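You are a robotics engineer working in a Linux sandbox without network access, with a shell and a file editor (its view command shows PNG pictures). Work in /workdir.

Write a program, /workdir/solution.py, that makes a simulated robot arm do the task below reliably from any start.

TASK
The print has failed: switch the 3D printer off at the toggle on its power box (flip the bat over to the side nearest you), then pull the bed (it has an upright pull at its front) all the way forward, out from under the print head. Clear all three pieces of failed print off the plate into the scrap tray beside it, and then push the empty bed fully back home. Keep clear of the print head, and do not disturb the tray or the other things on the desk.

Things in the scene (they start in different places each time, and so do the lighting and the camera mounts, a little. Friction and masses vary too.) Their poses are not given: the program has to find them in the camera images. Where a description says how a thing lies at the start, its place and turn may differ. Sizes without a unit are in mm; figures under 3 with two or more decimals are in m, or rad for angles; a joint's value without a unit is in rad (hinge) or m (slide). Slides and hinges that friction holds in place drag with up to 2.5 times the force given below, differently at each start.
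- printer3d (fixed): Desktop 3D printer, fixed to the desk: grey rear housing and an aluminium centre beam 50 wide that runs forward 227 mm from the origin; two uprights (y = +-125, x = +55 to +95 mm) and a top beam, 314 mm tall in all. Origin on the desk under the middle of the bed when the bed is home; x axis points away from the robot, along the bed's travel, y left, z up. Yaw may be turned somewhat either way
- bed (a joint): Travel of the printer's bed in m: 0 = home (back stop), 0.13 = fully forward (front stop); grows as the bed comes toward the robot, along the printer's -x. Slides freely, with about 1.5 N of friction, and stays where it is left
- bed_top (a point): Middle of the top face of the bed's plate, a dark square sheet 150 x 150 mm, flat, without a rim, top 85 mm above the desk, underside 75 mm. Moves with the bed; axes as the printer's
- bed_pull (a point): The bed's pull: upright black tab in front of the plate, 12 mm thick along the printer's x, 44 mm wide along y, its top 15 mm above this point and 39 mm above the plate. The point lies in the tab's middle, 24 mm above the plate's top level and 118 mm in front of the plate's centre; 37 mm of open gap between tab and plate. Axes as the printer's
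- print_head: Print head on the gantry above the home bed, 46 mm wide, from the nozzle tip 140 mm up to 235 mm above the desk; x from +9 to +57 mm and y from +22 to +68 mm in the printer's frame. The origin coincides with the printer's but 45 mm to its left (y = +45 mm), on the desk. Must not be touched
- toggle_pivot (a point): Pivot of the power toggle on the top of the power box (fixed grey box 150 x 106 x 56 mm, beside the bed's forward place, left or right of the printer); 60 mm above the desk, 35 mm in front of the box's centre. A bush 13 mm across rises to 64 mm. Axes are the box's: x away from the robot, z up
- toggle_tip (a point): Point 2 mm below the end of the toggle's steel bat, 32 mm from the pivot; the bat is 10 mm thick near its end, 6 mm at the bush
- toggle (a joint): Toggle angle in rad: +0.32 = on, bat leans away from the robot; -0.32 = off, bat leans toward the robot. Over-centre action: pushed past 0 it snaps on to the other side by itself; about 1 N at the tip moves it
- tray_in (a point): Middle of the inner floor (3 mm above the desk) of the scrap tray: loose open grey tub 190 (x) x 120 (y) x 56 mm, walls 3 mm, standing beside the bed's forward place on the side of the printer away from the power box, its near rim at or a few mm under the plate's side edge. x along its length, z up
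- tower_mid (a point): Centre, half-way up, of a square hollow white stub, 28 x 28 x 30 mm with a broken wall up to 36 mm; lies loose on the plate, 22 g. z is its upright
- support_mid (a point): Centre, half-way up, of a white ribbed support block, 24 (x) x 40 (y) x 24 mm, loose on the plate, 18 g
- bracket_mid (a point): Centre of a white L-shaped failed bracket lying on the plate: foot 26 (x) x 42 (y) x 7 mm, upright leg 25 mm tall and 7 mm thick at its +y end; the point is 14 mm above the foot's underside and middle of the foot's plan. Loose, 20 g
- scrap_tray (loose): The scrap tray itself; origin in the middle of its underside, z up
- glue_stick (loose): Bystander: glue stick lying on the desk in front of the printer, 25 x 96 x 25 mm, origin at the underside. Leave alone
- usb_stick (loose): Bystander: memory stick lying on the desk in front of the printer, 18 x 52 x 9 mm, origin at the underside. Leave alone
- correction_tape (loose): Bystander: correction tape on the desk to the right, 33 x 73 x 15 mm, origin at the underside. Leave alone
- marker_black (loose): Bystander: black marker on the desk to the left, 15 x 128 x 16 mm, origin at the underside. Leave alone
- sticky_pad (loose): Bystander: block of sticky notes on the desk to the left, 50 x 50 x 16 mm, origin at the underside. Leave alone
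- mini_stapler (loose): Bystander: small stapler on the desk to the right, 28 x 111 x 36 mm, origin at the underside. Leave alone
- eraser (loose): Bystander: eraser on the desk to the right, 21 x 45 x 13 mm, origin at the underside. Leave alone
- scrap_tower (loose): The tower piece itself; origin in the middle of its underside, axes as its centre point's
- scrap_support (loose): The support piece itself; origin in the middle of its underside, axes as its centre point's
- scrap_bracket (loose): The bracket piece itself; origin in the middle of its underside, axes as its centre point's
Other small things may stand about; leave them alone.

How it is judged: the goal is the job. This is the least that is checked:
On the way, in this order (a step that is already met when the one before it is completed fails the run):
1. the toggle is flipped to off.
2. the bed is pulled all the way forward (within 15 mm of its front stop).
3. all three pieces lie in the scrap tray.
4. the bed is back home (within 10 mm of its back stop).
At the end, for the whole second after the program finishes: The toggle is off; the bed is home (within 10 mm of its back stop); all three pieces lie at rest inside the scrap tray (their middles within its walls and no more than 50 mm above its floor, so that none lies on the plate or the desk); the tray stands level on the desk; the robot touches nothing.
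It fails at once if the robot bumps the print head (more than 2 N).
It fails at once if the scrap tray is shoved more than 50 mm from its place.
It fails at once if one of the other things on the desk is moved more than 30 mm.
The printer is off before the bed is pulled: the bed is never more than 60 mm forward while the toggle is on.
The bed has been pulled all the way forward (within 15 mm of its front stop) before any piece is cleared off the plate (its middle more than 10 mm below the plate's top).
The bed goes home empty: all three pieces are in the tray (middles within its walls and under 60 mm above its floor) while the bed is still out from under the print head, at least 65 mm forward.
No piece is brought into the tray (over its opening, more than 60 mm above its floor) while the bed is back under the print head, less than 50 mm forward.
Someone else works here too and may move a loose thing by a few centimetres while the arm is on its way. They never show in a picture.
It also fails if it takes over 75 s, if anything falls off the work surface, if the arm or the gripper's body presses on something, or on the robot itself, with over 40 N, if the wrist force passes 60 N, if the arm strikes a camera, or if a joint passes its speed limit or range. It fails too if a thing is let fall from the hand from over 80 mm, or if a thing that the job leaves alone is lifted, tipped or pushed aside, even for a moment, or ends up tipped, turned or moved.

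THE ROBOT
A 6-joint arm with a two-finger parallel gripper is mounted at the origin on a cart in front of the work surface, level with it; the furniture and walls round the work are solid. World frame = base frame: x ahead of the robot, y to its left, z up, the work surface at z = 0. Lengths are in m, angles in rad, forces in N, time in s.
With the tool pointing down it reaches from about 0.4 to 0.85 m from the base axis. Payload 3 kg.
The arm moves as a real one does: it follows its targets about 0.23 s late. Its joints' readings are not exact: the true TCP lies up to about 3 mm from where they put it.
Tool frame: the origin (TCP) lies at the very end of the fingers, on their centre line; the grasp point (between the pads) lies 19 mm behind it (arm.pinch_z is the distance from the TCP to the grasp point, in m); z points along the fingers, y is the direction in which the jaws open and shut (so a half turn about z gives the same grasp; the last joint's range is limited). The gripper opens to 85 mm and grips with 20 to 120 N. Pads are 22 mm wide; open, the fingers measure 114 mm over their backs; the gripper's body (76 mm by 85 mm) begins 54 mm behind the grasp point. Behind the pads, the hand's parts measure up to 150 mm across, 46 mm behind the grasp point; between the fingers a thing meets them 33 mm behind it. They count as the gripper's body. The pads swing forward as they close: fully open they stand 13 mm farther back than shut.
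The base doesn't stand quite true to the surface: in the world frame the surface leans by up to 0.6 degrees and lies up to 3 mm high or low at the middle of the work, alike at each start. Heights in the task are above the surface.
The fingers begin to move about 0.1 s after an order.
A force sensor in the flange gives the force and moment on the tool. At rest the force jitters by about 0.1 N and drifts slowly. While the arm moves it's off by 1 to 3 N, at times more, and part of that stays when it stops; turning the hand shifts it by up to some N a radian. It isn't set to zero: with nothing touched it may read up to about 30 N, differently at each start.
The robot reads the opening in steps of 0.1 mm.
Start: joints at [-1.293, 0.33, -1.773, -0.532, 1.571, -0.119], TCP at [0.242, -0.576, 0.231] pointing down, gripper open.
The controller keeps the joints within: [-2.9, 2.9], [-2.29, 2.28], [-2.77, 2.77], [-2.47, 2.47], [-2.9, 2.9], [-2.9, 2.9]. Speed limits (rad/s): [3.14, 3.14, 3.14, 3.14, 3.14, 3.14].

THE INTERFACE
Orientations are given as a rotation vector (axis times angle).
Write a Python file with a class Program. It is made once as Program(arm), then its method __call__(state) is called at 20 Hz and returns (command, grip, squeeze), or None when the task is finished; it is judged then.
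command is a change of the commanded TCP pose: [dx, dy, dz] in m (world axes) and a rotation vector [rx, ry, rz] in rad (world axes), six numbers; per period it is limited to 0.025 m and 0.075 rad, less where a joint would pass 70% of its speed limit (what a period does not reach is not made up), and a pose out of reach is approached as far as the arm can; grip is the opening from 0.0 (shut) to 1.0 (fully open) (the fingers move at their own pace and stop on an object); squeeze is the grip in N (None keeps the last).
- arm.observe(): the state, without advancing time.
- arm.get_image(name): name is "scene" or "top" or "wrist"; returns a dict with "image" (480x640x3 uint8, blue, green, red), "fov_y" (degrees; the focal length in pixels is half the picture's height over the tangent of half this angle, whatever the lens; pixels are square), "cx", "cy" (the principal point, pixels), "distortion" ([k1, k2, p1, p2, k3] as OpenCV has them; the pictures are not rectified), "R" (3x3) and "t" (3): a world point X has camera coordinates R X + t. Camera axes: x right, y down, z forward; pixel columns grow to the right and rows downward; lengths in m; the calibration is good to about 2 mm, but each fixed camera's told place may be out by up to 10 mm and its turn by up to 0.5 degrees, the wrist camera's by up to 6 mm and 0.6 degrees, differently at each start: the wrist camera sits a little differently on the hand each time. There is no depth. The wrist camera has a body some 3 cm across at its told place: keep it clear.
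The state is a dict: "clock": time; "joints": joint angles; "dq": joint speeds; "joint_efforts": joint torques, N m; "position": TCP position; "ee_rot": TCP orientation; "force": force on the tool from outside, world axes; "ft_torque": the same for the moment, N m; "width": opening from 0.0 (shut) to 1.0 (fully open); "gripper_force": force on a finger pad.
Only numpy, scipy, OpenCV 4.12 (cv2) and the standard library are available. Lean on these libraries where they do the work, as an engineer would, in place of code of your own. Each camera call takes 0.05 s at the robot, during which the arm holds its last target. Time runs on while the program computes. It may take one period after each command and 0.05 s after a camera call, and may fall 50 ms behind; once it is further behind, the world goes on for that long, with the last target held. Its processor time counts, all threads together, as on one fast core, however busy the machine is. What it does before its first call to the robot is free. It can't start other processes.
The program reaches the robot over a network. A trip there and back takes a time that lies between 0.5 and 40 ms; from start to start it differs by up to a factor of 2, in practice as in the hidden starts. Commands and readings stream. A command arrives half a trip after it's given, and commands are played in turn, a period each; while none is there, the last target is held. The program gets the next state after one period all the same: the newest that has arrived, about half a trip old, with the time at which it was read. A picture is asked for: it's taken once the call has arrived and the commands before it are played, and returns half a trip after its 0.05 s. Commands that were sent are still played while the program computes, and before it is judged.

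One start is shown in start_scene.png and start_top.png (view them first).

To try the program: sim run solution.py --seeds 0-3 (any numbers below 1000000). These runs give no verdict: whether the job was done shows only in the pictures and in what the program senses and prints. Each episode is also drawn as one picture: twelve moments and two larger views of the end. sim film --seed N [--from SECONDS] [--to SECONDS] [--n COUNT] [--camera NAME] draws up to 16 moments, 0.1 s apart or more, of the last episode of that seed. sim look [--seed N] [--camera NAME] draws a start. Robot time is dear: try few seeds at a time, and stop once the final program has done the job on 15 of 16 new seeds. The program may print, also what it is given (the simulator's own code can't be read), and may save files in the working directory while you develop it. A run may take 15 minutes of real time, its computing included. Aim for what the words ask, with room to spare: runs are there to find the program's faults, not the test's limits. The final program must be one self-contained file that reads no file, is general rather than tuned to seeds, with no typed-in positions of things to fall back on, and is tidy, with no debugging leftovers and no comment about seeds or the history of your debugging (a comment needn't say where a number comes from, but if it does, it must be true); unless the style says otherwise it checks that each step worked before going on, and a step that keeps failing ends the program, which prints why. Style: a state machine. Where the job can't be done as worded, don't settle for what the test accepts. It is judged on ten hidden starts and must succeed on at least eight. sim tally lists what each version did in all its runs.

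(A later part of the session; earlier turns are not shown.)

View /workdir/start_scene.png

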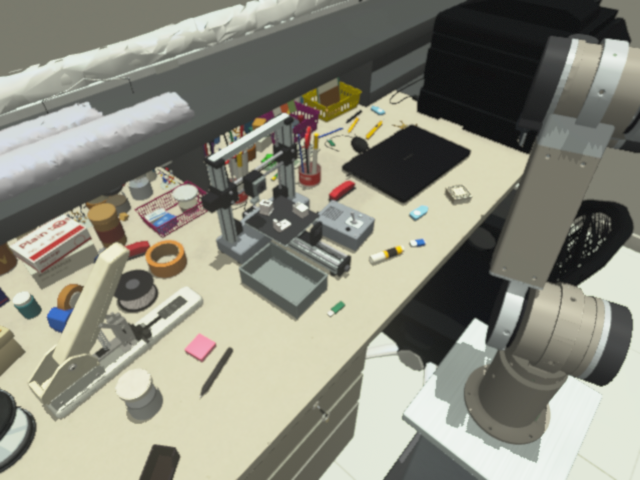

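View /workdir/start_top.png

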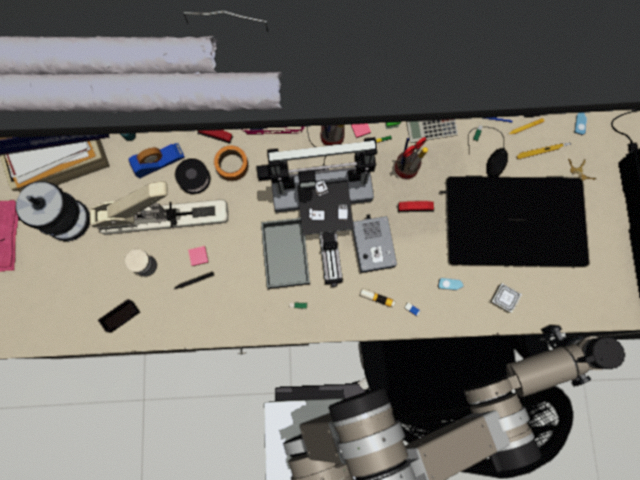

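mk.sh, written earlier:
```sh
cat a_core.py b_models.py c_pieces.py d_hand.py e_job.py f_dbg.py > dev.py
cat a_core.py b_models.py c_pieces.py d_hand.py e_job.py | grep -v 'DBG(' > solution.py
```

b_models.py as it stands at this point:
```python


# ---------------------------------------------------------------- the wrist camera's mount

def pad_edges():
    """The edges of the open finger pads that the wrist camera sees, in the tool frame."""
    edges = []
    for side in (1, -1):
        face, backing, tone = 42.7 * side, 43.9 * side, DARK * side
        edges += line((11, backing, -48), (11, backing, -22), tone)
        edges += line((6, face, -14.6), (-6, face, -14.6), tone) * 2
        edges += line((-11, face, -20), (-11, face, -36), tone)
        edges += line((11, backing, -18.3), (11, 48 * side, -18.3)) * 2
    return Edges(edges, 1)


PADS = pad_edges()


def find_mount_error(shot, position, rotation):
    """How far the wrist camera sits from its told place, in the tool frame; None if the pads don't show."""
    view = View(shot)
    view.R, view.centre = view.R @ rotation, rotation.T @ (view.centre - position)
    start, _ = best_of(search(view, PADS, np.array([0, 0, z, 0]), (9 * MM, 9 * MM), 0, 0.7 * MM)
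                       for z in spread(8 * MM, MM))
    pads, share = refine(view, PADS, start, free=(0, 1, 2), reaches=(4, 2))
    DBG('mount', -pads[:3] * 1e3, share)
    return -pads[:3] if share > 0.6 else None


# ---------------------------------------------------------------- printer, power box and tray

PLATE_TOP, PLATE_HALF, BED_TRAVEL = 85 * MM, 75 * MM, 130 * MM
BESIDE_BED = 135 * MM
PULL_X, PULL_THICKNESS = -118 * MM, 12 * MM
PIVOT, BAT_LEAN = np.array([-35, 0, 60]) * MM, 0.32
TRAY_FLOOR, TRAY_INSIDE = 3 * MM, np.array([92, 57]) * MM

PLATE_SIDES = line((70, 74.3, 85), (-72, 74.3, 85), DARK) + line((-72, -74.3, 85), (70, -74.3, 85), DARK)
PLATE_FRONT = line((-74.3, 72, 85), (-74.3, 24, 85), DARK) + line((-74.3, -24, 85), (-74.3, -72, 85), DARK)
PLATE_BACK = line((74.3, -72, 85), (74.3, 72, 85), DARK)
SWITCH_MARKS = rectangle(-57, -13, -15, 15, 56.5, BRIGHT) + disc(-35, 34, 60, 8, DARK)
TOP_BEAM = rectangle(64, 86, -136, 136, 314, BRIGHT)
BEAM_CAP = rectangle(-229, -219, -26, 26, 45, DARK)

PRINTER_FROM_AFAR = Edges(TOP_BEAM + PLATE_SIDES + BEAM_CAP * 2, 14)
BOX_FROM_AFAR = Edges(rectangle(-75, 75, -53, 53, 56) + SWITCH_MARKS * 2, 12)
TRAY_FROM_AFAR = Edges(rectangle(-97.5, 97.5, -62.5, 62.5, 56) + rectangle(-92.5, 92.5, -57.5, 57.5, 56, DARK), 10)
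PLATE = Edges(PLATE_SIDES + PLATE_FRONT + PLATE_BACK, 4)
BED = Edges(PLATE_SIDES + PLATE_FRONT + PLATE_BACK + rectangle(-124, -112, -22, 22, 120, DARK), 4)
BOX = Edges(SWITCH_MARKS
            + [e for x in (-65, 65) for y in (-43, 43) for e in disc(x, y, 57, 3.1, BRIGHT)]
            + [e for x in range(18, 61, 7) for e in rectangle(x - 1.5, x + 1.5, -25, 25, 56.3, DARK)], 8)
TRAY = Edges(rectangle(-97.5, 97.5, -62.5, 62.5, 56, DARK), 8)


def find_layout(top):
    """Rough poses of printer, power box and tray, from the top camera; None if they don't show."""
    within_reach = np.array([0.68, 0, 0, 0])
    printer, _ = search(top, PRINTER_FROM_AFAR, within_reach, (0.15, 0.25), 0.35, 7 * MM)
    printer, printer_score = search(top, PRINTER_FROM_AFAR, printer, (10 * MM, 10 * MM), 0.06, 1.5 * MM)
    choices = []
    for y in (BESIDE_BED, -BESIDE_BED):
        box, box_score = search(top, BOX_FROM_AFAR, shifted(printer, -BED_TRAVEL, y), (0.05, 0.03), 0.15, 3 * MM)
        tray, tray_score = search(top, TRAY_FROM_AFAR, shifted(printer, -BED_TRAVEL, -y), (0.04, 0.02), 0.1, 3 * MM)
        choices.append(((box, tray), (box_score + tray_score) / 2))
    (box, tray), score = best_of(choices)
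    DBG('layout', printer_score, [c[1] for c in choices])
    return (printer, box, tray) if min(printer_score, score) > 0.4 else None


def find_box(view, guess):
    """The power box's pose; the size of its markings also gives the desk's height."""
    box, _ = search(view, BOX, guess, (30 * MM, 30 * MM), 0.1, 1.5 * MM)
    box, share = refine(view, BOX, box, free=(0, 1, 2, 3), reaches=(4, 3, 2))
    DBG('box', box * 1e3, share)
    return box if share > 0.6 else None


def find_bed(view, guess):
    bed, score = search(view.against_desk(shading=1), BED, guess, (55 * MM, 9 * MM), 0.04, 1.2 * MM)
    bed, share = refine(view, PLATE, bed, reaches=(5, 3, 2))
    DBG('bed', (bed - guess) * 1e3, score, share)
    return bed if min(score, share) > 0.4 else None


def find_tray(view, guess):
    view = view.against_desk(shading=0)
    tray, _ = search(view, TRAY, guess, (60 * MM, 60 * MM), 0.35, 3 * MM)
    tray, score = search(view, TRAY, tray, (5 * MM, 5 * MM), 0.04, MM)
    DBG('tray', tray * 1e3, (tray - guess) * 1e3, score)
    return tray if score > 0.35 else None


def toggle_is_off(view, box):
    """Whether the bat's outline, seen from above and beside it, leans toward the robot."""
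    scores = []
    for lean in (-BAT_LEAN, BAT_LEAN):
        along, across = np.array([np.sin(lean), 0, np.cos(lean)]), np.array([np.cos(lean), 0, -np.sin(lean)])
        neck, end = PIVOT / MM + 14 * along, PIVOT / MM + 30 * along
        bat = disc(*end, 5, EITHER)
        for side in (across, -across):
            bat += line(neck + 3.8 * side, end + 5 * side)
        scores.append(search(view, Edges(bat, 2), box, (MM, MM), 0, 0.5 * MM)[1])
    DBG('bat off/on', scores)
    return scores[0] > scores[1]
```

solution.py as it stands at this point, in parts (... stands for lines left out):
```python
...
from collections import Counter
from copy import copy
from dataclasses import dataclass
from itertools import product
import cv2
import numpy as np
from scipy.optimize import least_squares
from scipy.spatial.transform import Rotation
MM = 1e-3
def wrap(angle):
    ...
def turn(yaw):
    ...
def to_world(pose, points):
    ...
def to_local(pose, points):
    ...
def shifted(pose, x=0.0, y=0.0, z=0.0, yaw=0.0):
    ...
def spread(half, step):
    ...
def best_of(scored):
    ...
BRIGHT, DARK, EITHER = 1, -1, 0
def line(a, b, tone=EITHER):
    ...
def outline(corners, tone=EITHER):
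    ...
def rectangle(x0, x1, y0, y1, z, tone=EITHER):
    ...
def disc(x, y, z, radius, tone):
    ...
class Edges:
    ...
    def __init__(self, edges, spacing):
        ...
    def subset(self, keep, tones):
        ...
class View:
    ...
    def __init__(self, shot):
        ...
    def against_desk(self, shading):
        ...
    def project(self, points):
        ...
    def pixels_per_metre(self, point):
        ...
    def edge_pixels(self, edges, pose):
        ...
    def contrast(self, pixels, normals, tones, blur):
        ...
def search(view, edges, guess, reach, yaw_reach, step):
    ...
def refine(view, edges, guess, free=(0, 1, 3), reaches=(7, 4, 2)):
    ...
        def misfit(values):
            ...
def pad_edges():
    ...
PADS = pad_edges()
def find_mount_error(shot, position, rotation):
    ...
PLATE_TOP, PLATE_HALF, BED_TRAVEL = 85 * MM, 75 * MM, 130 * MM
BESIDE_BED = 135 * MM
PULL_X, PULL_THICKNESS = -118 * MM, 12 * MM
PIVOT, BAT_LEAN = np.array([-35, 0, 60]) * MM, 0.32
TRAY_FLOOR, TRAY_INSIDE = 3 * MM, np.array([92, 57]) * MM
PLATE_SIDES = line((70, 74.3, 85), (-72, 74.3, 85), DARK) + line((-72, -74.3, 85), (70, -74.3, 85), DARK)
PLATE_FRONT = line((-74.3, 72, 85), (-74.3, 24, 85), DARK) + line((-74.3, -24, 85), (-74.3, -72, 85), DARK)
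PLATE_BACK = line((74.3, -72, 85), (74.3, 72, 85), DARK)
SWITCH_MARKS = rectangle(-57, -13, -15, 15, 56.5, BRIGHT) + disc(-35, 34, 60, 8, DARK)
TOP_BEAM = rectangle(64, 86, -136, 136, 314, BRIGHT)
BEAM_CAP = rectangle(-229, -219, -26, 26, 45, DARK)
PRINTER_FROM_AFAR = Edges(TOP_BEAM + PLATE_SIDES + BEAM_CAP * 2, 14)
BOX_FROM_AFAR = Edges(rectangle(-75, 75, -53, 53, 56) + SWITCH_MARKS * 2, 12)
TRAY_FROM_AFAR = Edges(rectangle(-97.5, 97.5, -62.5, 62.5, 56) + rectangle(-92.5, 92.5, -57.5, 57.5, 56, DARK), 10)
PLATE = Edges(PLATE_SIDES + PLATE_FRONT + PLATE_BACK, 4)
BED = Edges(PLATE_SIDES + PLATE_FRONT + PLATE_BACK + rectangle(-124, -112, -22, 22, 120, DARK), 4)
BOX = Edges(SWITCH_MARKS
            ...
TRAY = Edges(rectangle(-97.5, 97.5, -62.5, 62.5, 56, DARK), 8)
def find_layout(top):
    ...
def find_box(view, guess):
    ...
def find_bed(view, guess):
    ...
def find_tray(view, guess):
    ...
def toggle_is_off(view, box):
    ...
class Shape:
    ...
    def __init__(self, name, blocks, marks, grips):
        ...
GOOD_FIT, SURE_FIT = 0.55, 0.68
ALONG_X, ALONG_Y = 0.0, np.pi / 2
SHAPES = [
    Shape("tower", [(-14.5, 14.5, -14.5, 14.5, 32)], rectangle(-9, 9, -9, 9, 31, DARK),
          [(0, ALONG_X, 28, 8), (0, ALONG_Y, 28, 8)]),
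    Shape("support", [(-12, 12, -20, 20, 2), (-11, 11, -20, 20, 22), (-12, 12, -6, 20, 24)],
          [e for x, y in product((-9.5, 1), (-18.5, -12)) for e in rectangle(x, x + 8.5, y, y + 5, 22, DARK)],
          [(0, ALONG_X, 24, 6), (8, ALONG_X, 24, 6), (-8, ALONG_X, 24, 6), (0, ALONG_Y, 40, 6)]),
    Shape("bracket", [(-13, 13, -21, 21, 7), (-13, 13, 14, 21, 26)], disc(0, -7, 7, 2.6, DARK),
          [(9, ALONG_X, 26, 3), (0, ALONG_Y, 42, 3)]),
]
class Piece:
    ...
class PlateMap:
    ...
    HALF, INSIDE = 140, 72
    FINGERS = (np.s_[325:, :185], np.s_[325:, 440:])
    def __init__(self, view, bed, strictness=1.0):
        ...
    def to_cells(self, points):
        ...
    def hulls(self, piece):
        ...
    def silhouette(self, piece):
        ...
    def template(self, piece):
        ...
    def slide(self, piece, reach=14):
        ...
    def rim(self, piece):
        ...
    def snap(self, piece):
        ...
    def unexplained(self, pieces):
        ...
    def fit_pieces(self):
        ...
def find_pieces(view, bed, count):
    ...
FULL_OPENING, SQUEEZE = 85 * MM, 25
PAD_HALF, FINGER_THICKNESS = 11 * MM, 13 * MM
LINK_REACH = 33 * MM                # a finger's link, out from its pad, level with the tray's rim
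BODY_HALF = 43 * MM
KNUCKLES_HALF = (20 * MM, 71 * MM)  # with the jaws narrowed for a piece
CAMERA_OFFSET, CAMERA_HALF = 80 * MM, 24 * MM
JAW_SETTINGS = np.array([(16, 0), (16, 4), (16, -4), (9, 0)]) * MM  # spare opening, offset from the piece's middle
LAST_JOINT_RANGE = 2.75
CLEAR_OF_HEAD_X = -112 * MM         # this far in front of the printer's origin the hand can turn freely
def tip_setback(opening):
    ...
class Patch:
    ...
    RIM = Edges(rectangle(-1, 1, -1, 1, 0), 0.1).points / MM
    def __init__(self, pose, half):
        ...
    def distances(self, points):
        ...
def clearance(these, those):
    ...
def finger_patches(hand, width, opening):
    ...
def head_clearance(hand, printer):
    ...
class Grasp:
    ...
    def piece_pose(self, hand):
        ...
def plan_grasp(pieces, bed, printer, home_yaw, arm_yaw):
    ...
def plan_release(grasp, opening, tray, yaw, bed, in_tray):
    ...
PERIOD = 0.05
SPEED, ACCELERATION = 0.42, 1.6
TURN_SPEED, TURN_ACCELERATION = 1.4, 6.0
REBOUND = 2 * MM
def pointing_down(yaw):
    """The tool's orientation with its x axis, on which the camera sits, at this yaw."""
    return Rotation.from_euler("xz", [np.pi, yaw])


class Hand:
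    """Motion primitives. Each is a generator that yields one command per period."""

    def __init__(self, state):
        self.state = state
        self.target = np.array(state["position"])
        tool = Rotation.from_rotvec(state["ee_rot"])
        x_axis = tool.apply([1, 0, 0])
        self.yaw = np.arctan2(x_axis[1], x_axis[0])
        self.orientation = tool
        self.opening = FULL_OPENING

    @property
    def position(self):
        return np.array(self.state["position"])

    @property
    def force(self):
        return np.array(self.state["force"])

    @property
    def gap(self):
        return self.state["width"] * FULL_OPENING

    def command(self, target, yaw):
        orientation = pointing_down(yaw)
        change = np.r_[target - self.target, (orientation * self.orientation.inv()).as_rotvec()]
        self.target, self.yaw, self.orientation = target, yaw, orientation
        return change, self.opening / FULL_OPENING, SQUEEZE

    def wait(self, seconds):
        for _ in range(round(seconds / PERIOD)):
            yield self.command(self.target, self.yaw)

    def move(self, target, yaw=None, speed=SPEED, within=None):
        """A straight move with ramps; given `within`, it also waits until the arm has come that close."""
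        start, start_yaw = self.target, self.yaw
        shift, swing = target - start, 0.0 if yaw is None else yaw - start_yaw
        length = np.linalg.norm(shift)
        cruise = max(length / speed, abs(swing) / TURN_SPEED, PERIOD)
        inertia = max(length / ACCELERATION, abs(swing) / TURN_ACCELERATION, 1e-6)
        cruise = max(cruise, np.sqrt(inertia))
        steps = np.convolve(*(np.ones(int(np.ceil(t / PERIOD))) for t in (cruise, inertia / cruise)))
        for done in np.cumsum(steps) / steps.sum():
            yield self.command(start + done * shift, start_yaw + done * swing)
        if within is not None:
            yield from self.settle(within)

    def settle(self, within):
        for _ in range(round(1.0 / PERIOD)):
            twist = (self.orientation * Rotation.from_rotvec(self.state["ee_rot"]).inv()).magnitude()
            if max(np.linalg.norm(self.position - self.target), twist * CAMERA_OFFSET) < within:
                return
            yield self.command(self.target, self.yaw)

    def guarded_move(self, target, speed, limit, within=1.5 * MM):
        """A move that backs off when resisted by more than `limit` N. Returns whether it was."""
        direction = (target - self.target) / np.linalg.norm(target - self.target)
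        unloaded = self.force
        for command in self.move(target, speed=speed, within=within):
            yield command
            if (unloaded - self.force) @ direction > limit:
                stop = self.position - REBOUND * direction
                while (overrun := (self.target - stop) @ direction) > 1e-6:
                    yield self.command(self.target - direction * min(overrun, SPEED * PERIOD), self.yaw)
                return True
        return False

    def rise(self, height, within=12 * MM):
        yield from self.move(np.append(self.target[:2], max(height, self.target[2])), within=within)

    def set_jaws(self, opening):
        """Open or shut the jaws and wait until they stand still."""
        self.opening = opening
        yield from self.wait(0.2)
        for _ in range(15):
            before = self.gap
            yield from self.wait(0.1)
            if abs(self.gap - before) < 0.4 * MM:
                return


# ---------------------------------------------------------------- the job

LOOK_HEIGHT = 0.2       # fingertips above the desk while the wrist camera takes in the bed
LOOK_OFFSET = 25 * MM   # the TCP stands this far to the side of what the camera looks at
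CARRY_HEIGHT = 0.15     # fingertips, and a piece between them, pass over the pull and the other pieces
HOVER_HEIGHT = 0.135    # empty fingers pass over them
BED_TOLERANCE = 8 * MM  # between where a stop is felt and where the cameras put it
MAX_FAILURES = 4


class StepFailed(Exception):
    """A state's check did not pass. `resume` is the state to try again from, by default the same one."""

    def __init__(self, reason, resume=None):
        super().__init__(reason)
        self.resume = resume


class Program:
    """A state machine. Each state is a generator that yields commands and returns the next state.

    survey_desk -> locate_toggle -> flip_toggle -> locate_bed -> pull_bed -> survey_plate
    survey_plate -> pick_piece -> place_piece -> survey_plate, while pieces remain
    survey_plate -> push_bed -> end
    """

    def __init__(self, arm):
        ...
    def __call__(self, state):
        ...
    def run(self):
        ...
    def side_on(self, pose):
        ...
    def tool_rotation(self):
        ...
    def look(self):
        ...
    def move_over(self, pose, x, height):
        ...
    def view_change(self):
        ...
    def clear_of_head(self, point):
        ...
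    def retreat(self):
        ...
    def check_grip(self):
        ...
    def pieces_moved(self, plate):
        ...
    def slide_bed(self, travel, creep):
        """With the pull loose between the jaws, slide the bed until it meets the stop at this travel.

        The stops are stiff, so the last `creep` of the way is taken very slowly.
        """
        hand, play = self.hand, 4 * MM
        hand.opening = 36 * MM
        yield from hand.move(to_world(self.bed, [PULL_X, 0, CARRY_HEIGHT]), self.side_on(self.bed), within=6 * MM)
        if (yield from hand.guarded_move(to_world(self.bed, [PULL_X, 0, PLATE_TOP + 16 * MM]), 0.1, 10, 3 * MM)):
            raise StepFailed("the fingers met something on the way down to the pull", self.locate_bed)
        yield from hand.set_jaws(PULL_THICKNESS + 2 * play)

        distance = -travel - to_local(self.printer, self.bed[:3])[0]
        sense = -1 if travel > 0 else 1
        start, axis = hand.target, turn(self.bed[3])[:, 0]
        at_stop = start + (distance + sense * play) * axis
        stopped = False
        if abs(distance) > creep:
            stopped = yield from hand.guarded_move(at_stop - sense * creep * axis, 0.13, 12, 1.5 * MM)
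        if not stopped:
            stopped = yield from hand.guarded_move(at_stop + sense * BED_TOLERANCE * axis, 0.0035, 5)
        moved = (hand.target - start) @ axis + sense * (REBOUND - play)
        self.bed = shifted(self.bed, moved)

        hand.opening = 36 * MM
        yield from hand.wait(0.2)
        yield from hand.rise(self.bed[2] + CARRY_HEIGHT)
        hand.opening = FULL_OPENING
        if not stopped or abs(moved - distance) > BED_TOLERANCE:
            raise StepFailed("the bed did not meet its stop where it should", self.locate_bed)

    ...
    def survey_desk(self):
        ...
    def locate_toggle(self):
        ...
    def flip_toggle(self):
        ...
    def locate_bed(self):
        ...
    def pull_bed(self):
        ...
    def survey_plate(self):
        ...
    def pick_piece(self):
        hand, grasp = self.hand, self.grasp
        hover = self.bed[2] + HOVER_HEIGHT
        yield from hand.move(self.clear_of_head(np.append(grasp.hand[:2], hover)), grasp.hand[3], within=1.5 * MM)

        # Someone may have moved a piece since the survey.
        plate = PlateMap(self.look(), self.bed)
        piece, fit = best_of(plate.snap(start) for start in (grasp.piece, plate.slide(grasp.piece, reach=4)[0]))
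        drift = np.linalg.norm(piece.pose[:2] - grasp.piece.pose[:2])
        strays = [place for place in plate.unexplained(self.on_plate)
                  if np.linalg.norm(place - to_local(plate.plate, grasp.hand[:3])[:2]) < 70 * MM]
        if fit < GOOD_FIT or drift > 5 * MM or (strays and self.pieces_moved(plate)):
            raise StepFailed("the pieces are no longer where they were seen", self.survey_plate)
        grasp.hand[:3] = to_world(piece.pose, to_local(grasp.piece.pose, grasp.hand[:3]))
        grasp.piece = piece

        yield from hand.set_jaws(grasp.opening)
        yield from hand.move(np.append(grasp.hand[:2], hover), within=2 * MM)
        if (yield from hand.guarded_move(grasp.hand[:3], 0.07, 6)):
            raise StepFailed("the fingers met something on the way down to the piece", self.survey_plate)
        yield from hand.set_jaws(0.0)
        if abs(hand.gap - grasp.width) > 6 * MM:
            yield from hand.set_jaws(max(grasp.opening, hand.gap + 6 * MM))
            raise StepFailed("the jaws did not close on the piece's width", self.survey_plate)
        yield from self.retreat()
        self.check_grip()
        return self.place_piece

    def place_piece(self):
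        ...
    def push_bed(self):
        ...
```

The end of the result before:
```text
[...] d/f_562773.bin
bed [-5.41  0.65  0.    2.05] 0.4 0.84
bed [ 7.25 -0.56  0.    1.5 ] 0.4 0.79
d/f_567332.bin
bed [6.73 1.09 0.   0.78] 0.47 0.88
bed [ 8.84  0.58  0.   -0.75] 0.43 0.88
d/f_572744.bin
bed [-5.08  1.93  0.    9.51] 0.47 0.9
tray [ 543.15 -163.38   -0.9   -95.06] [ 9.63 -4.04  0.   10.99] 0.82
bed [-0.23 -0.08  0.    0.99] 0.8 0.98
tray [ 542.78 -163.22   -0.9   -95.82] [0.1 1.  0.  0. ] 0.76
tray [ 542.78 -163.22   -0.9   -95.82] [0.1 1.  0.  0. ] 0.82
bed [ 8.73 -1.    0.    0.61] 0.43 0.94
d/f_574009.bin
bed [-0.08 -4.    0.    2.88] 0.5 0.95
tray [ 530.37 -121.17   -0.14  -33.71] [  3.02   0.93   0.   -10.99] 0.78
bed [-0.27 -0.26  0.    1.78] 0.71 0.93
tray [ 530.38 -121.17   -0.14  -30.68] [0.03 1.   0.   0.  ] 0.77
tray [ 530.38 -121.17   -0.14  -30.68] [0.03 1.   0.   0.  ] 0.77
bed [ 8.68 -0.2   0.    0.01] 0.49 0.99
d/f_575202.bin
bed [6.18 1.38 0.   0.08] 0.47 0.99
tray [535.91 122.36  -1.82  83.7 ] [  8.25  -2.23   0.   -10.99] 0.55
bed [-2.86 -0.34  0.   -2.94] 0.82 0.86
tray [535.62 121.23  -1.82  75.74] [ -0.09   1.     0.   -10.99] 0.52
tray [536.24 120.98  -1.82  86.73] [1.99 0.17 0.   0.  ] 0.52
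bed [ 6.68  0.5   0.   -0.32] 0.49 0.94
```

```bash
cd /workdir; sed -i 's/^BED = Edges(PLATE_SIDES + PLATE_FRONT +/BED = Edges(PLATE_SIDES + PLATE_FRONT * 2 +/; s/return bed if min(score, share) > 0.4 else None/return bed if score > 0.25 and share > 0.55 else None/' b_models.py; sh mk.sh; python3 -c "
from dev import *
import glob
for f in sorted(glob.glob('d/f_*')):
    x=[x for x in load(f[4:10])[0] if x['who']=='locate_bed'][0];v=vw(x);b=find_bed(v,shifted(x['printer'],-.01));d=v.against_desk(1)
    DBG('   rivals',[search(d,BED,shifted(b,s*.035),(.029,.009),.04,.0012)[1] for s in (1,-1)])
" | paste - -
cat > flt.sh <<'E'
tee o.txt | grep -vE "drawn|^    (before|layout|mount|box|contact \[-7|== (survey|locate_t|flip|pull|pick|place))|printed" | sed 's/peaks.*: {/{/; s/ rivals / r/' | tr -s ' ' | tr '\n' ';' | sed 's/;seed/\n\nseed/g; s/; grasp/\n  grasp/g; s/; \([a-z]*_[a-z]*:\)/\n  !!! \1/g'; echo
E
sim run dev.py --seeds 5,6,7,9 | sh flt.sh
```

```text
bed [-7.22  3.32  0.   13.2 ] 0.51 0.91	   rivals [0.21 0.25]
bed [ 4.83  1.11  0.   -7.72] 0.41 0.86	   rivals [0.15 0.21]
bed [-2.64  1.52  0.   -4.58] 0.49 0.99	   rivals [0.24 0.26]
bed [-5.41  0.65  0.    2.24] 0.43 0.84	   rivals [0.21 0.23]
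bed [6.73 1.09 0.   0.78] 0.52 0.88	   rivals [0.2  0.25]
bed [-5.08  1.93  0.    9.56] 0.52 0.9	   rivals [0.26 0.26]
bed [-0.09 -4.    0.    2.79] 0.55 0.95	   rivals [0.28 0.29]
bed [6.18 1.38 0.   0.08] 0.53 0.99	   rivals [0.24 0.28]
seed 5: ran (55.21 s, 1.85 s of it while the program computed); {'wrist_N': 22.14, 'joint_speed': 0.42}; log 563982; bat off/on [0.25 0.64]; bat off/on [0.48 0.15]; == locate_bed 7.73; bed [-2.18 -1.27 0. 3.68] 0.51 0.81; contact [11.14 0.72 0.62] [ 6.91 0.74 -5.95]; slide -117.73 -114.56; bed [-1.11 -0.04 0. -0.45] 0.81 0.78; piece bracket [ -9.95 -38.61] -43.3 0.93 r[0.61]; piece support [-18.64 33.16] -167.65 0.87 r[0.73]; piece tower [55.56 20.9 ] 8.72 0.78 r[0.63]
  grasp support 24.0 40.0 106.87 [22.36 84.01]; hover 0.92 0.66 0.3 0.0; gap 23.29; tray [493.62 141.22 -1.82 86.74] [ 5.83 2.45 0. 10.99] 0.85; release [35. 30. 11.21]; gap 23.29; bed [-1.11 -0.1 0. -1.06] 0.82 0.9; piece bracket [ -9.94 -38.57] -43.37 0.92 r[0.63]; piece tower [55.56 21.01] -171.57 0.78 r[0.63]
  grasp bracket 26.0 42.0 51.12 [46.72 53.9 ]; hover 0.93 0.52 0.05 0.0; gap 25.15; tray [493.62 141.22 -1.82 86.74] [0. 0. 0. 0.] 0.83; release [-35. 30. 8.13]; gap 25.15; bed [-1.06 -0.06 0. -0.74] 0.81 0.87; piece tower [55.49 20.98] 8.77 0.79 r[0.63]
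  grasp tower 28.0 44.0 103.28 [119.27 15.71]; hover 0.77 1.59 -0.06 0.0; gap 27.33; tray [493.62 141.22 -1.82 86.74] [0. 0. 0. 0.] 0.83; release [-0. -5. 16.5]; gap 27.33; == push_bed 46.57; slide 130.0 130.2; bed [-1.93 -0.07 0. 0.26] 0.46 0.83; Done: the printer is off, the pieces are in the tray and the bed is home.

seed 6: ran (56.13 s, 1.81 s of it while the program computed); {'wrist_N': 16.87, 'joint_speed': 0.49}; log 550272; bat off/on [0.14 0.65]; bat off/on [0.54 0.13]; == locate_bed 8.03; bed [ 5.01 0.95 0. -8.49] 0.48 0.88; contact [7.05 0.54 0.61] [ 5.4 1.25 -2.43]; slide -125.08 -126.01; bed [-0.21 -0.14 0. 2.59] 0.83 0.98; piece bracket [46.97 15.9 ] -11.97 0.88 r[0.66]; piece support [ 10.17 -40.77] 43.73 0.87 r[0.72]; piece tower [-35.13 -3.48] 21.49 0.82 r[0.52]
  grasp support 24.0 40.0 -39.88 [ 7.75 55.6 ]; hover 0.92 0.55 0.12 0.0; gap 23.29; tray [533.14 -82.06 0.19 105.29] [-5.1 0.61 0. 21.98] 0.9; release [ 35. -30. 11.21]; gap 23.29; bed [-0.19 -0.09 0. 1.61] 0.82 0.98; piece bracket [46.92 15.84] -11.66 0.88 r[0.66]; piece tower [-35.07 -3.59] -159.26 0.82 r[0.52]
  grasp tower 28.0 44.0 -62.93 [ 27.43 102.57]; hover 0.75 0.94 -0.23 0.0; gap 27.33; tray [533.14 -82.06 0.19 105.29] [0. 0. 0. 0.] 0.89; release [-30. -30. 13.04]; gap 27.33; bed [-0.12 -0.09 0. 2.32] 0.83 0.98; piece bracket [46.94 15.81] -11.94 0.88 r[0.65]
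  grasp bracket 26.0 42.0 -95.56 [113.34 20.52]; hover 0.83 0.44 0.09 0.0; gap 25.26; tray [533.14 -82.06 0.19 105.29] [0. 0. 0. 0.] 0.9; release [5. 5. 8.13]; gap 25.26; == push_bed 47.85; slide 130.0 130.15; bed [-1.58 -0.22 0. 0.46] 0.51 0.9; Done: the printer is off, the pieces are in the tray and the bed is home.

seed 7: ran (56.53 s, 1.93 s of it while the program computed); {'wrist_N': 17.66, 'joint_speed': 0.47}; log 555323; bat off/on [0.1 0.64]; bat off/on [0.59 0.19]; == locate_bed 8.06; bed [-0.41 1. 0. 0.92] 0.46 0.88; contact [ 8.16 -0.73 0.63] [ 6.51 -0.93 -5.62]; slide -119.52 -119.34; bed [-1. -0.15 0. 4.04] 0.8 0.95; piece bracket [ -3.9 -28.58] -109.4 0.95 r[0.75]; piece support [-38.03 35.17] -175.08 0.89 r[0.7]; piece tower [ 49.48 -32.71] 5.13 0.85 r[0.71]
  grasp support 24.0 40.0 -88.48 [ 33.52 104.59]; hover 0.83 0.7 0.1 0.0; gap 23.29; tray [ 518.74 -171.84 -1.07 -76.51] [ 3.98 -0.36 0. 21.98] 0.89; release [ 35. -30. 11.21]; gap 23.29; bed [-0.86 -0.13 0. 4.85] 0.78 0.95; piece bracket [ -3.98 -28.74] -109.65 0.95 r[0.75]; piece tower [ 49.35 -32.66] -174.84 0.84 r[0.71]
  grasp bracket 26.0 42.0 -23.01 [10.96 44.5 ]; hover 0.9 1.7 0.31 1.0; piece bracket [ -6.21 -29.69] -109.01 0.9 r[0.59]; piece tower [ 49.09 -33.27] 5.95 0.71 r[0.38]; gap 25.05; tray [ 517.74 -171.76 -1.07 -76.51] [-1. 0.08 0. 0. ] 0.91; release [-35. -30. 8.13]; gap 25.05; bed [-0.8 -0.19 0. 4.12] 0.76 0.94; piece tower [ 49.39 -32.67] -175.28 0.83 r[0.71]
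  grasp tower 28.0 44.0 -88.68 [117.61 33.25]; hover 0.74 0.47 -0.39 0.0; gap 27.33; tray [ 517.74 -171.76 -1.07 -76.51] [0. 0. 0. 0.] 0.89; release [-0. 5. 16.5]; gap 27.33; == push_bed 48.29; slide 130.0 130.12; bed [-1.87 -0. 0. 1.21] 0.45 0.91; Done: the printer is off, the pieces are in the tray and the bed is home.

seed 9: ran (62.17 s, 1.79 s of it while the program computed); {'wrist_N': 22.16, 'joint_speed': 0.47}; log 568707; bat off/on [0.25 0.58]; bat off/on [0.41 0.18]; == locate_bed 7.88; bed [-8.6 -1.48 0. 4.21] 0.5 0.89; contact [7.99 0.36 0.63] [ 6.39 1.27 -4.34]; slide -111.32 -111.33; bed [-1.26 -0.12 0. 0.18] 0.72 0.8; piece support [-4.76 34.44] -139.47 0.89 r[0.74]; piece bracket [62.89 24.49] 8.19 0.85 r[0.68]; piece tower [ 17.55 -36.57] 58.39 0.7 r[0.58]
  grasp support 24.0 40.0 134.47 [19.06 76.81]; hover 0.73 0.71 0.2 0.0; gap 23.29; tray [525.87 128.58 -1.44 42.41] [ -3.77 -4.22 0. -21.98] 0.73; release [35. 30. 11.21]; gap 23.29; bed [-1.41 -0.08 0. 3.36] 0.7 0.83; piece bracket [63.11 24.19] 9.39 0.83 r[0.68]; piece tower [ 17.69 -36.57] 57.94 0.77 r[0.55]
  grasp tower 28.0 44.0 62.06 [39.08 45.77]; hover 0.77 1.25 0.42 0.0; gap 27.43; tray [525.87 128.58 -1.44 42.41] [0. 0. 0. 0.] 0.73; release [-30. 30. 13.04]; gap 27.43; bed [-1.4 -0.06 0. 3.71] 0.68 0.83; piece bracket [63.1 24.17] 8.97 0.82 r[0.7]
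  grasp bracket 42.0 58.0 -166.89 [153.77 31.65]; hover 0.84 1.36 0.1 0.0; gap 40.78; tray [525.87 128.58 -1.44 42.41] [0. 0. 0. 0.] 0.7; release [-20. -5. 6.93]; gap 40.78; == push_bed 53.68; slide 130.0 130.17; bed [-2.19 -0.27 0. -2.01] 0.47 0.88; Done: the printer is off, the pieces are in the tray and the bed is home.;4 run;
```

```bash
cd /workdir; python3 - <<'E'
s=open('b_models.py').read().replace("score > 0.25 and","score > 0.32 and");open('b_models.py','w').write(s)
s=open('e_job.py').read()
s=s.replace('''        grasp.piece = piece
''','''        grasp.piece = piece
        if head_clearance(grasp.hand, self.printer) < 4 * MM:
            raise StepFailed("the piece lies too near the print head for this grasp", self.survey_plate)
''');open('e_job.py','w').write(s)
E
sh mk.sh; cp dev.py inj.py; cat >> inj.py <<'E'
_fp=find_pieces;_n=[0]
def find_pieces(v,b,c):
    P=_fp(v,b,c);_n[0]+=1
    if _n[0] in(1,3):
        for p in P: p.pose[:2]+=(-.02,.018) if _n[0]==1 else (0,.011)
    return P
_ft=find_tray
def find_tray(v,g): return _ft(v,shifted(g,.035,-.03,yaw=.15))
E
sim run inj.py --seeds 10 | sh flt.sh; awk 'length>120{print FILENAME": "FNR}' solution.py; sed -n '/the job$/,$p' solution.py; grep -n "info\|rivals\|DBG" solution.py; wc -l solution.py
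```

```text
seed 10: ran (63.96 s, 2.53 s of it while the program computed); {'wrist_N': 23.59, 'joint_speed': 0.43}; log 558312; bat off/on [0.11 0.54]; bat off/on [0.52 0.14]; == locate_bed 7.7; bed [-6.33 3.37 0. 11.91] 0.54 1.0; contact [ 7.18 -0.84 0.67] [ 8.66 2.07 -6.31]; slide -113.41 -114.19; bed [ 0.06 -0.05 0. 1.33] 0.79 0.92; piece bracket [60.26 1.96] -11.05 0.92 r[0.78]; piece support [-36.84 -8.21] 41.66 0.87 r[0.72]; piece tower [11.88 17.33] -141.1 0.8 r[0.59]
  grasp support 24.0 40.0 -53.0 [ 4.99 126.47]; hover 0.24 7.07 -1.94 1.0
  !!! pick_piece: the pieces are no longer where they were seen; bed [ 0.07 -0.05 0. 1.09] 0.79 0.92; piece bracket [60.19 1.95] -11.16 0.92 r[0.77]; piece support [-36.87 -8.27] 41.74 0.86 r[0.72]; piece tower [11.82 17.22] -141.06 0.8 r[0.6]
  grasp support 24.0 40.0 -52.94 [ 4.92 104.95]; hover 0.89 1.08 -0.73 0.0; gap 23.29; tray [518.87 -74.93 0.29 -87.54] [ -28.19 36.37 0. -142.85] 0.91; release [ 35. -30. 11.21]; gap 23.29; bed [0.1 0.04 0. 0.46] 0.79 0.92; piece bracket [60.11 1.83] -11.09 0.91 r[0.76]; piece tower [11.8 17.14] -141.1 0.81 r[0.6]
  grasp tower 28.0 44.0 -55.82 [ 6.53 60.29]; hover 0.42 5.64 -0.28 0.0
  !!! pick_piece: the pieces are no longer where they were seen; bed [ 0.13 -0.03 0. 0.53] 0.79 0.93; piece bracket [60.16 2.04] -11.04 0.93 r[0.76]; piece tower [12.14 16.99] -143.97 0.81 r[0.61]
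  grasp tower 28.0 44.0 -58.68 [ 4.63 57.69]; hover 0.76 1.53 0.63 0.0; gap 27.53; tray [518.82 -74.81 0.29 -91.38] [ -32.29 33.06 0. -153.84] 0.89; release [-30. -30. 13.04]; gap 27.53; bed [ 0.1 -0.22 0. -0.06] 0.78 0.92; piece bracket [60.1 2.15] -10.93 0.92 r[0.76]
  grasp bracket 26.0 42.0 -105.68 [130.34 6.88]; hover 0.88 0.05 0.64 0.0; gap 25.15; tray [518.77 -74.7 0.29 -95.23] [ -32.16 33.19 0. -153.84] 0.92; release [5. 5. 8.13]; gap 25.15; == push_bed 55.22; slide 130.0 130.23; bed [-1.05 -0.04 0. -0.38] 0.56 0.95; Done: the printer is off, the pieces are in the tray and the bed is home.;1 run;
solution.py: 559
# ---------------------------------------------------------------- the job

LOOK_HEIGHT = 0.2       # fingertips above the desk while the wrist camera takes in the bed
LOOK_OFFSET = 25 * MM   # the TCP stands this far to the side of what the camera looks at
CARRY_HEIGHT = 0.15     # fingertips, and a piece between them, pass over the pull and the other pieces
HOVER_HEIGHT = 0.135    # empty fingers pass over them
BED_TOLERANCE = 8 * MM  # between where a stop is felt and where the cameras put it
MAX_FAILURES = 4


class StepFailed(Exception):
    """A state's check did not pass. `resume` is the state to try again from, by default the same one."""

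    def __init__(self, reason, resume=None):
        super().__init__(reason)
        self.resume = resume


class Program:
    """A state machine. Each state is a generator that yields commands and returns the next state.

    survey_desk -> locate_toggle -> flip_toggle -> locate_bed -> pull_bed -> survey_plate
    survey_plate -> pick_piece -> place_piece -> survey_plate, while pieces remain
    survey_plate -> push_bed -> end
    """

    def __init__(self, arm):
        cv2.setNumThreads(1)
        self.arm = arm
        self.hand = None
        self.mount_error = None
        self.printer = self.bed = self.box = self.tray = None
        self.tray_side = None
        self.on_plate = []
        self.in_tray = []
        self.grasp = None
        self.failures = Counter()
        self.commands = self.run()

    def __call__(self, state):
        if self.hand is None:
            self.hand = Hand(state)
        self.hand.state = state
        return next(self.commands, None)

    def run(self):
        state = self.survey_desk
        while state is not None:
            name = state.__name__
            try:
                state = yield from state()
            except StepFailed as failure:
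                print(f"{name}: {failure}")
                self.failures[name] += 1
                yield from self.retreat()
                if self.failures[name] >= MAX_FAILURES:
                    print(f"Giving up: {name} failed {MAX_FAILURES} times.")
                    return
                state = failure.resume or state
        print("Done: the printer is off, the pieces are in the tray and the bed is home.")

    # ------------------------------------------------------------ shared by the states

    def side_on(self, pose):
        """The hand's yaw with the jaws along the thing's x axis and the camera toward the tray's side."""
        return pose[3] + self.tray_side * np.pi / 2

    def tool_rotation(self):
        return Rotation.from_rotvec(self.hand.state["ee_rot"]).as_matrix()

    def look(self):
        view = View(self.arm.get_image("wrist"))
        view.centre += self.tool_rotation() @ self.mount_error
        return view

    def move_over(self, pose, x, height):
        """Bring the camera to rest over a place on a thing's x axis."""
        place = to_world(pose, [x, -LOOK_OFFSET * self.tray_side, height + self.view_change()])
        yield from self.hand.move(place, self.side_on(pose), within=2 * MM)

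    def view_change(self):
        """Extra height that gives a repeated look another background and other shadows."""
        return 12 * MM * (sum(self.failures.values()) % 3)

    def clear_of_head(self, point):
        """The nearest point at which the hand can turn without coming near the print head."""
        x, y, z = to_local(self.printer, point)
        return to_world(self.printer, [min(x, CLEAR_OF_HEAD_X), y, z])

    def retreat(self):
        """Straight up, then away from the print head."""
        if self.printer is not None:
            yield from self.hand.rise(self.printer[2] + CARRY_HEIGHT)
            yield from self.hand.move(self.clear_of_head(self.hand.target), within=12 * MM)

    def check_grip(self):
        if self.hand.gap < self.grasp.width - 8 * MM:
            raise StepFailed("the piece slipped out of the jaws", self.survey_plate)

    def pieces_moved(self, plate):
        """Whether the plate map shows a piece where the survey saw none."""
        return any(min(np.linalg.norm(piece.pose[:2] - known.pose[:2]) for known in self.on_plate) > 10 * MM
                   for piece, score in plate.fit_pieces() if score > SURE_FIT)

    def slide_bed(self, travel, creep):
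        """With the pull loose between the jaws, slide the bed until it meets the stop at this travel.

        The stops are stiff, so the last `creep` of the way is taken very slowly.
        """
        hand, play = self.hand, 4 * MM
        hand.opening = 36 * MM
        yield from hand.move(to_world(self.bed, [PULL_X, 0, CARRY_HEIGHT]), self.side_on(self.bed), within=6 * MM)
        if (yield from hand.guarded_move(to_world(self.bed, [PULL_X, 0, PLATE_TOP + 16 * MM]), 0.1, 10, 3 * MM)):
            raise StepFailed("the fingers met something on the way down to the pull", self.locate_bed)
        yield from hand.set_jaws(PULL_THICKNESS + 2 * play)

        distance = -travel - to_local(self.printer, self.bed[:3])[0]
        sense = -1 if travel > 0 else 1
        start, axis = hand.target, turn(self.bed[3])[:, 0]
        at_stop = start + (distance + sense * play) * axis
        stopped = False
        if abs(distance) > creep:
            stopped = yield from hand.guarded_move(at_stop - sense * creep * axis, 0.13, 12, 1.5 * MM)
        if not stopped:
            stopped = yield from hand.guarded_move(at_stop + sense * BED_TOLERANCE * axis, 0.0035, 5)
        moved = (hand.target - start) @ axis + sense * (REBOUND - play)
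        self.bed = shifted(self.bed, moved)

        hand.opening = 36 * MM
        yield from hand.wait(0.2)
        yield from hand.rise(self.bed[2] + CARRY_HEIGHT)
        hand.opening = FULL_OPENING
        if not stopped or abs(moved - distance) > BED_TOLERANCE:
            raise StepFailed("the bed did not meet its stop where it should", self.locate_bed)

    # ------------------------------------------------------------ states

    def survey_desk(self):
        yield from self.hand.wait(PERIOD)
        layout = find_layout(View(self.arm.get_image("top")))
        if layout is None:
            raise StepFailed("the top camera does not show the printer with its box and tray")
        self.printer, self.box, self.tray = layout
        self.tray_side = np.sign(to_local(self.printer, self.tray[:3])[1])
        return self.locate_toggle

    def locate_toggle(self):
        yield from self.move_over(self.box, PIVOT[0] / 2, CARRY_HEIGHT + 20 * MM)
        yield from self.hand.settle(0.7 * MM)
        shot, state = self.arm.get_image("wrist"), self.arm.observe()
        self.mount_error = find_mount_error(shot, state["position"], Rotation.from_rotvec(state["ee_rot"]).as_matrix())
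        if self.mount_error is None:
            raise StepFailed("the wrist camera does not show the finger pads")
        box = find_box(self.look(), self.box)
        if box is None:
            raise StepFailed("the wrist camera does not show the power box")
        top_camera_error = np.append(box[:3] - self.box[:3], 0)
        self.printer, self.box, self.tray = self.printer + top_camera_error, box, self.tray + top_camera_error
        self.bed = shifted(self.printer, -10 * MM)  # the bed starts near home
        return self.flip_toggle

    def flip_toggle(self):
        """Straddle the bat and draw it past the centre with the far pad."""
        hand = self.hand
        hand.opening = 60 * MM
        height = PIVOT[2] + 18 * MM - tip_setback(hand.opening)
        behind, past = (PIVOT[0] + pad_x - hand.opening / 2 for pad_x in (26 * MM, 0.0))
        yield from hand.move(to_world(self.box, [behind, 0, height + 30 * MM]), self.side_on(self.box), within=8 * MM)
        if (yield from hand.guarded_move(to_world(self.box, [behind, 0, height]), 0.1, 10, 3 * MM)):
            hand.opening = FULL_OPENING
            raise StepFailed("the fingers met something on the way down to the toggle", self.locate_toggle)
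        yield from hand.guarded_move(to_world(self.box, [past, 0, height]), 0.05, 8, MM)
        hand.opening = FULL_OPENING
        yield from hand.wait(0.15)
        yield from hand.rise(self.box[2] + height + 35 * MM)
        yield from self.move_over(self.box, PIVOT[0] / 2, CARRY_HEIGHT + 20 * MM)
        if not toggle_is_off(self.look(), self.box):
            raise StepFailed("the bat still leans away from the robot", self.locate_toggle)
        return self.locate_bed

    def locate_bed(self):
        self.hand.opening = FULL_OPENING
        yield from self.move_over(self.bed, PULL_X, LOOK_HEIGHT)
        bed = find_bed(self.look(), self.bed)
        if bed is None:
            raise StepFailed("the wrist camera does not show the bed")
        self.bed, self.printer = bed, shifted(bed, to_local(bed, self.printer[:3])[0])
        return self.push_bed if len(self.in_tray) == len(SHAPES) else self.pull_bed

    def pull_bed(self):
        yield from self.slide_bed(BED_TRAVEL, creep=8 * MM)
        self.printer = shifted(self.bed, BED_TRAVEL)
        return self.survey_plate

    def survey_plate(self):
        hand = self.hand
        hand.opening = FULL_OPENING
        yield from self.move_over(self.bed, 0.0, LOOK_HEIGHT + 10 * MM)
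        view = self.look()
        plate = find_bed(view, self.bed)
        if plate is None or to_local(self.printer, plate[:3])[0] > -BED_TRAVEL + BED_TOLERANCE:
            raise StepFailed("the bed is not seen at its front stop", self.locate_bed)
        self.on_plate = find_pieces(view, plate, len(SHAPES) - len(self.in_tray))
        if not self.on_plate:
            raise StepFailed("a piece is missing: it is not seen on the plate and was not set down in the tray")
        self.grasp = plan_grasp(self.on_plate, plate, shifted(plate, BED_TRAVEL), self.side_on(plate),
                                hand.yaw + hand.state["joints"][5])
        if self.grasp is None:
            raise StepFailed("no piece can be gripped clear of the others and of the print head")
        return self.pick_piece

    def pick_piece(self):
        hand, grasp = self.hand, self.grasp
        hover = self.bed[2] + HOVER_HEIGHT
        yield from hand.move(self.clear_of_head(np.append(grasp.hand[:2], hover)), grasp.hand[3], within=1.5 * MM)

        # Someone may have moved a piece since the survey.
        plate = PlateMap(self.look(), self.bed)
        piece, fit = best_of(plate.snap(start) for start in (grasp.piece, plate.slide(grasp.piece, reach=4)[0]))
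        drift = np.linalg.norm(piece.pose[:2] - grasp.piece.pose[:2])
        strays = [place for place in plate.unexplained(self.on_plate)
                  if np.linalg.norm(place - to_local(plate.plate, grasp.hand[:3])[:2]) < 70 * MM]
        if fit < GOOD_FIT or drift > 5 * MM or (strays and self.pieces_moved(plate)):
            raise StepFailed("the pieces are no longer where they were seen", self.survey_plate)
        grasp.hand[:3] = to_world(piece.pose, to_local(grasp.piece.pose, grasp.hand[:3]))
        grasp.piece = piece
        if head_clearance(grasp.hand, self.printer) < 4 * MM:
            raise StepFailed("the piece lies too near the print head for this grasp", self.survey_plate)

        yield from hand.set_jaws(grasp.opening)
        yield from hand.move(np.append(grasp.hand[:2], hover), within=2 * MM)
        if (yield from hand.guarded_move(grasp.hand[:3], 0.07, 6)):
            raise StepFailed("the fingers met something on the way down to the piece", self.survey_plate)
        yield from hand.set_jaws(0.0)
        if abs(hand.gap - grasp.width) > 6 * MM:
            yield from hand.set_jaws(max(grasp.opening, hand.gap + 6 * MM))
            raise StepFailed("the jaws did not close on the piece's width", self.survey_plate)
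        yield from self.retreat()
        self.check_grip()
        return self.place_piece

    def place_piece(self):
        hand, grasp = self.hand, self.grasp
        over_tray = to_world(self.tray, [0, -LOOK_OFFSET * self.tray_side, CARRY_HEIGHT + self.view_change()])
        yield from hand.move(self.clear_of_head(over_tray), self.side_on(self.tray), within=3 * MM)
        self.check_grip()
        tray = find_tray(self.look(), self.tray)
        if tray is None:
            raise StepFailed("the wrist camera does not show the tray")
        self.tray = tray
        opening = grasp.width + 9 * MM
        release = plan_release(grasp, opening, tray, self.side_on(tray), self.bed, self.in_tray)
        if release is None:
            raise StepFailed("there is no room for the hand in the tray")

        yield from hand.move(np.append(release[:2], tray[2] + 110 * MM), release[3], within=8 * MM)
        blocked = yield from hand.guarded_move(release[:3] + [0, 0, 10 * MM], 0.16, 8, 6 * MM)
        if blocked:
            raise StepFailed("the hand met something on the way down into the tray")
        yield from hand.guarded_move(release[:3], 0.03, 4)
        self.check_grip()
        yield from hand.set_jaws(opening)
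        pose = grasp.piece_pose(release)
        self.in_tray.append(Piece(grasp.piece.shape, np.append(to_local(tray, pose[:3]), pose[3] - tray[3])))
        yield from hand.rise(tray[2] + CARRY_HEIGHT)
        return self.survey_plate if len(self.in_tray) < len(SHAPES) else self.push_bed

    def push_bed(self):
        yield from self.slide_bed(0.0, creep=4 * MM)
        yield from self.move_over(self.bed, PULL_X, LOOK_HEIGHT)
        bed = find_bed(self.look(), self.bed)
        if bed is None or to_local(self.printer, bed[:3])[0] < -BED_TOLERANCE:
            raise StepFailed("the bed is not seen at home", self.locate_bed)
        return None
952 solution.py
```

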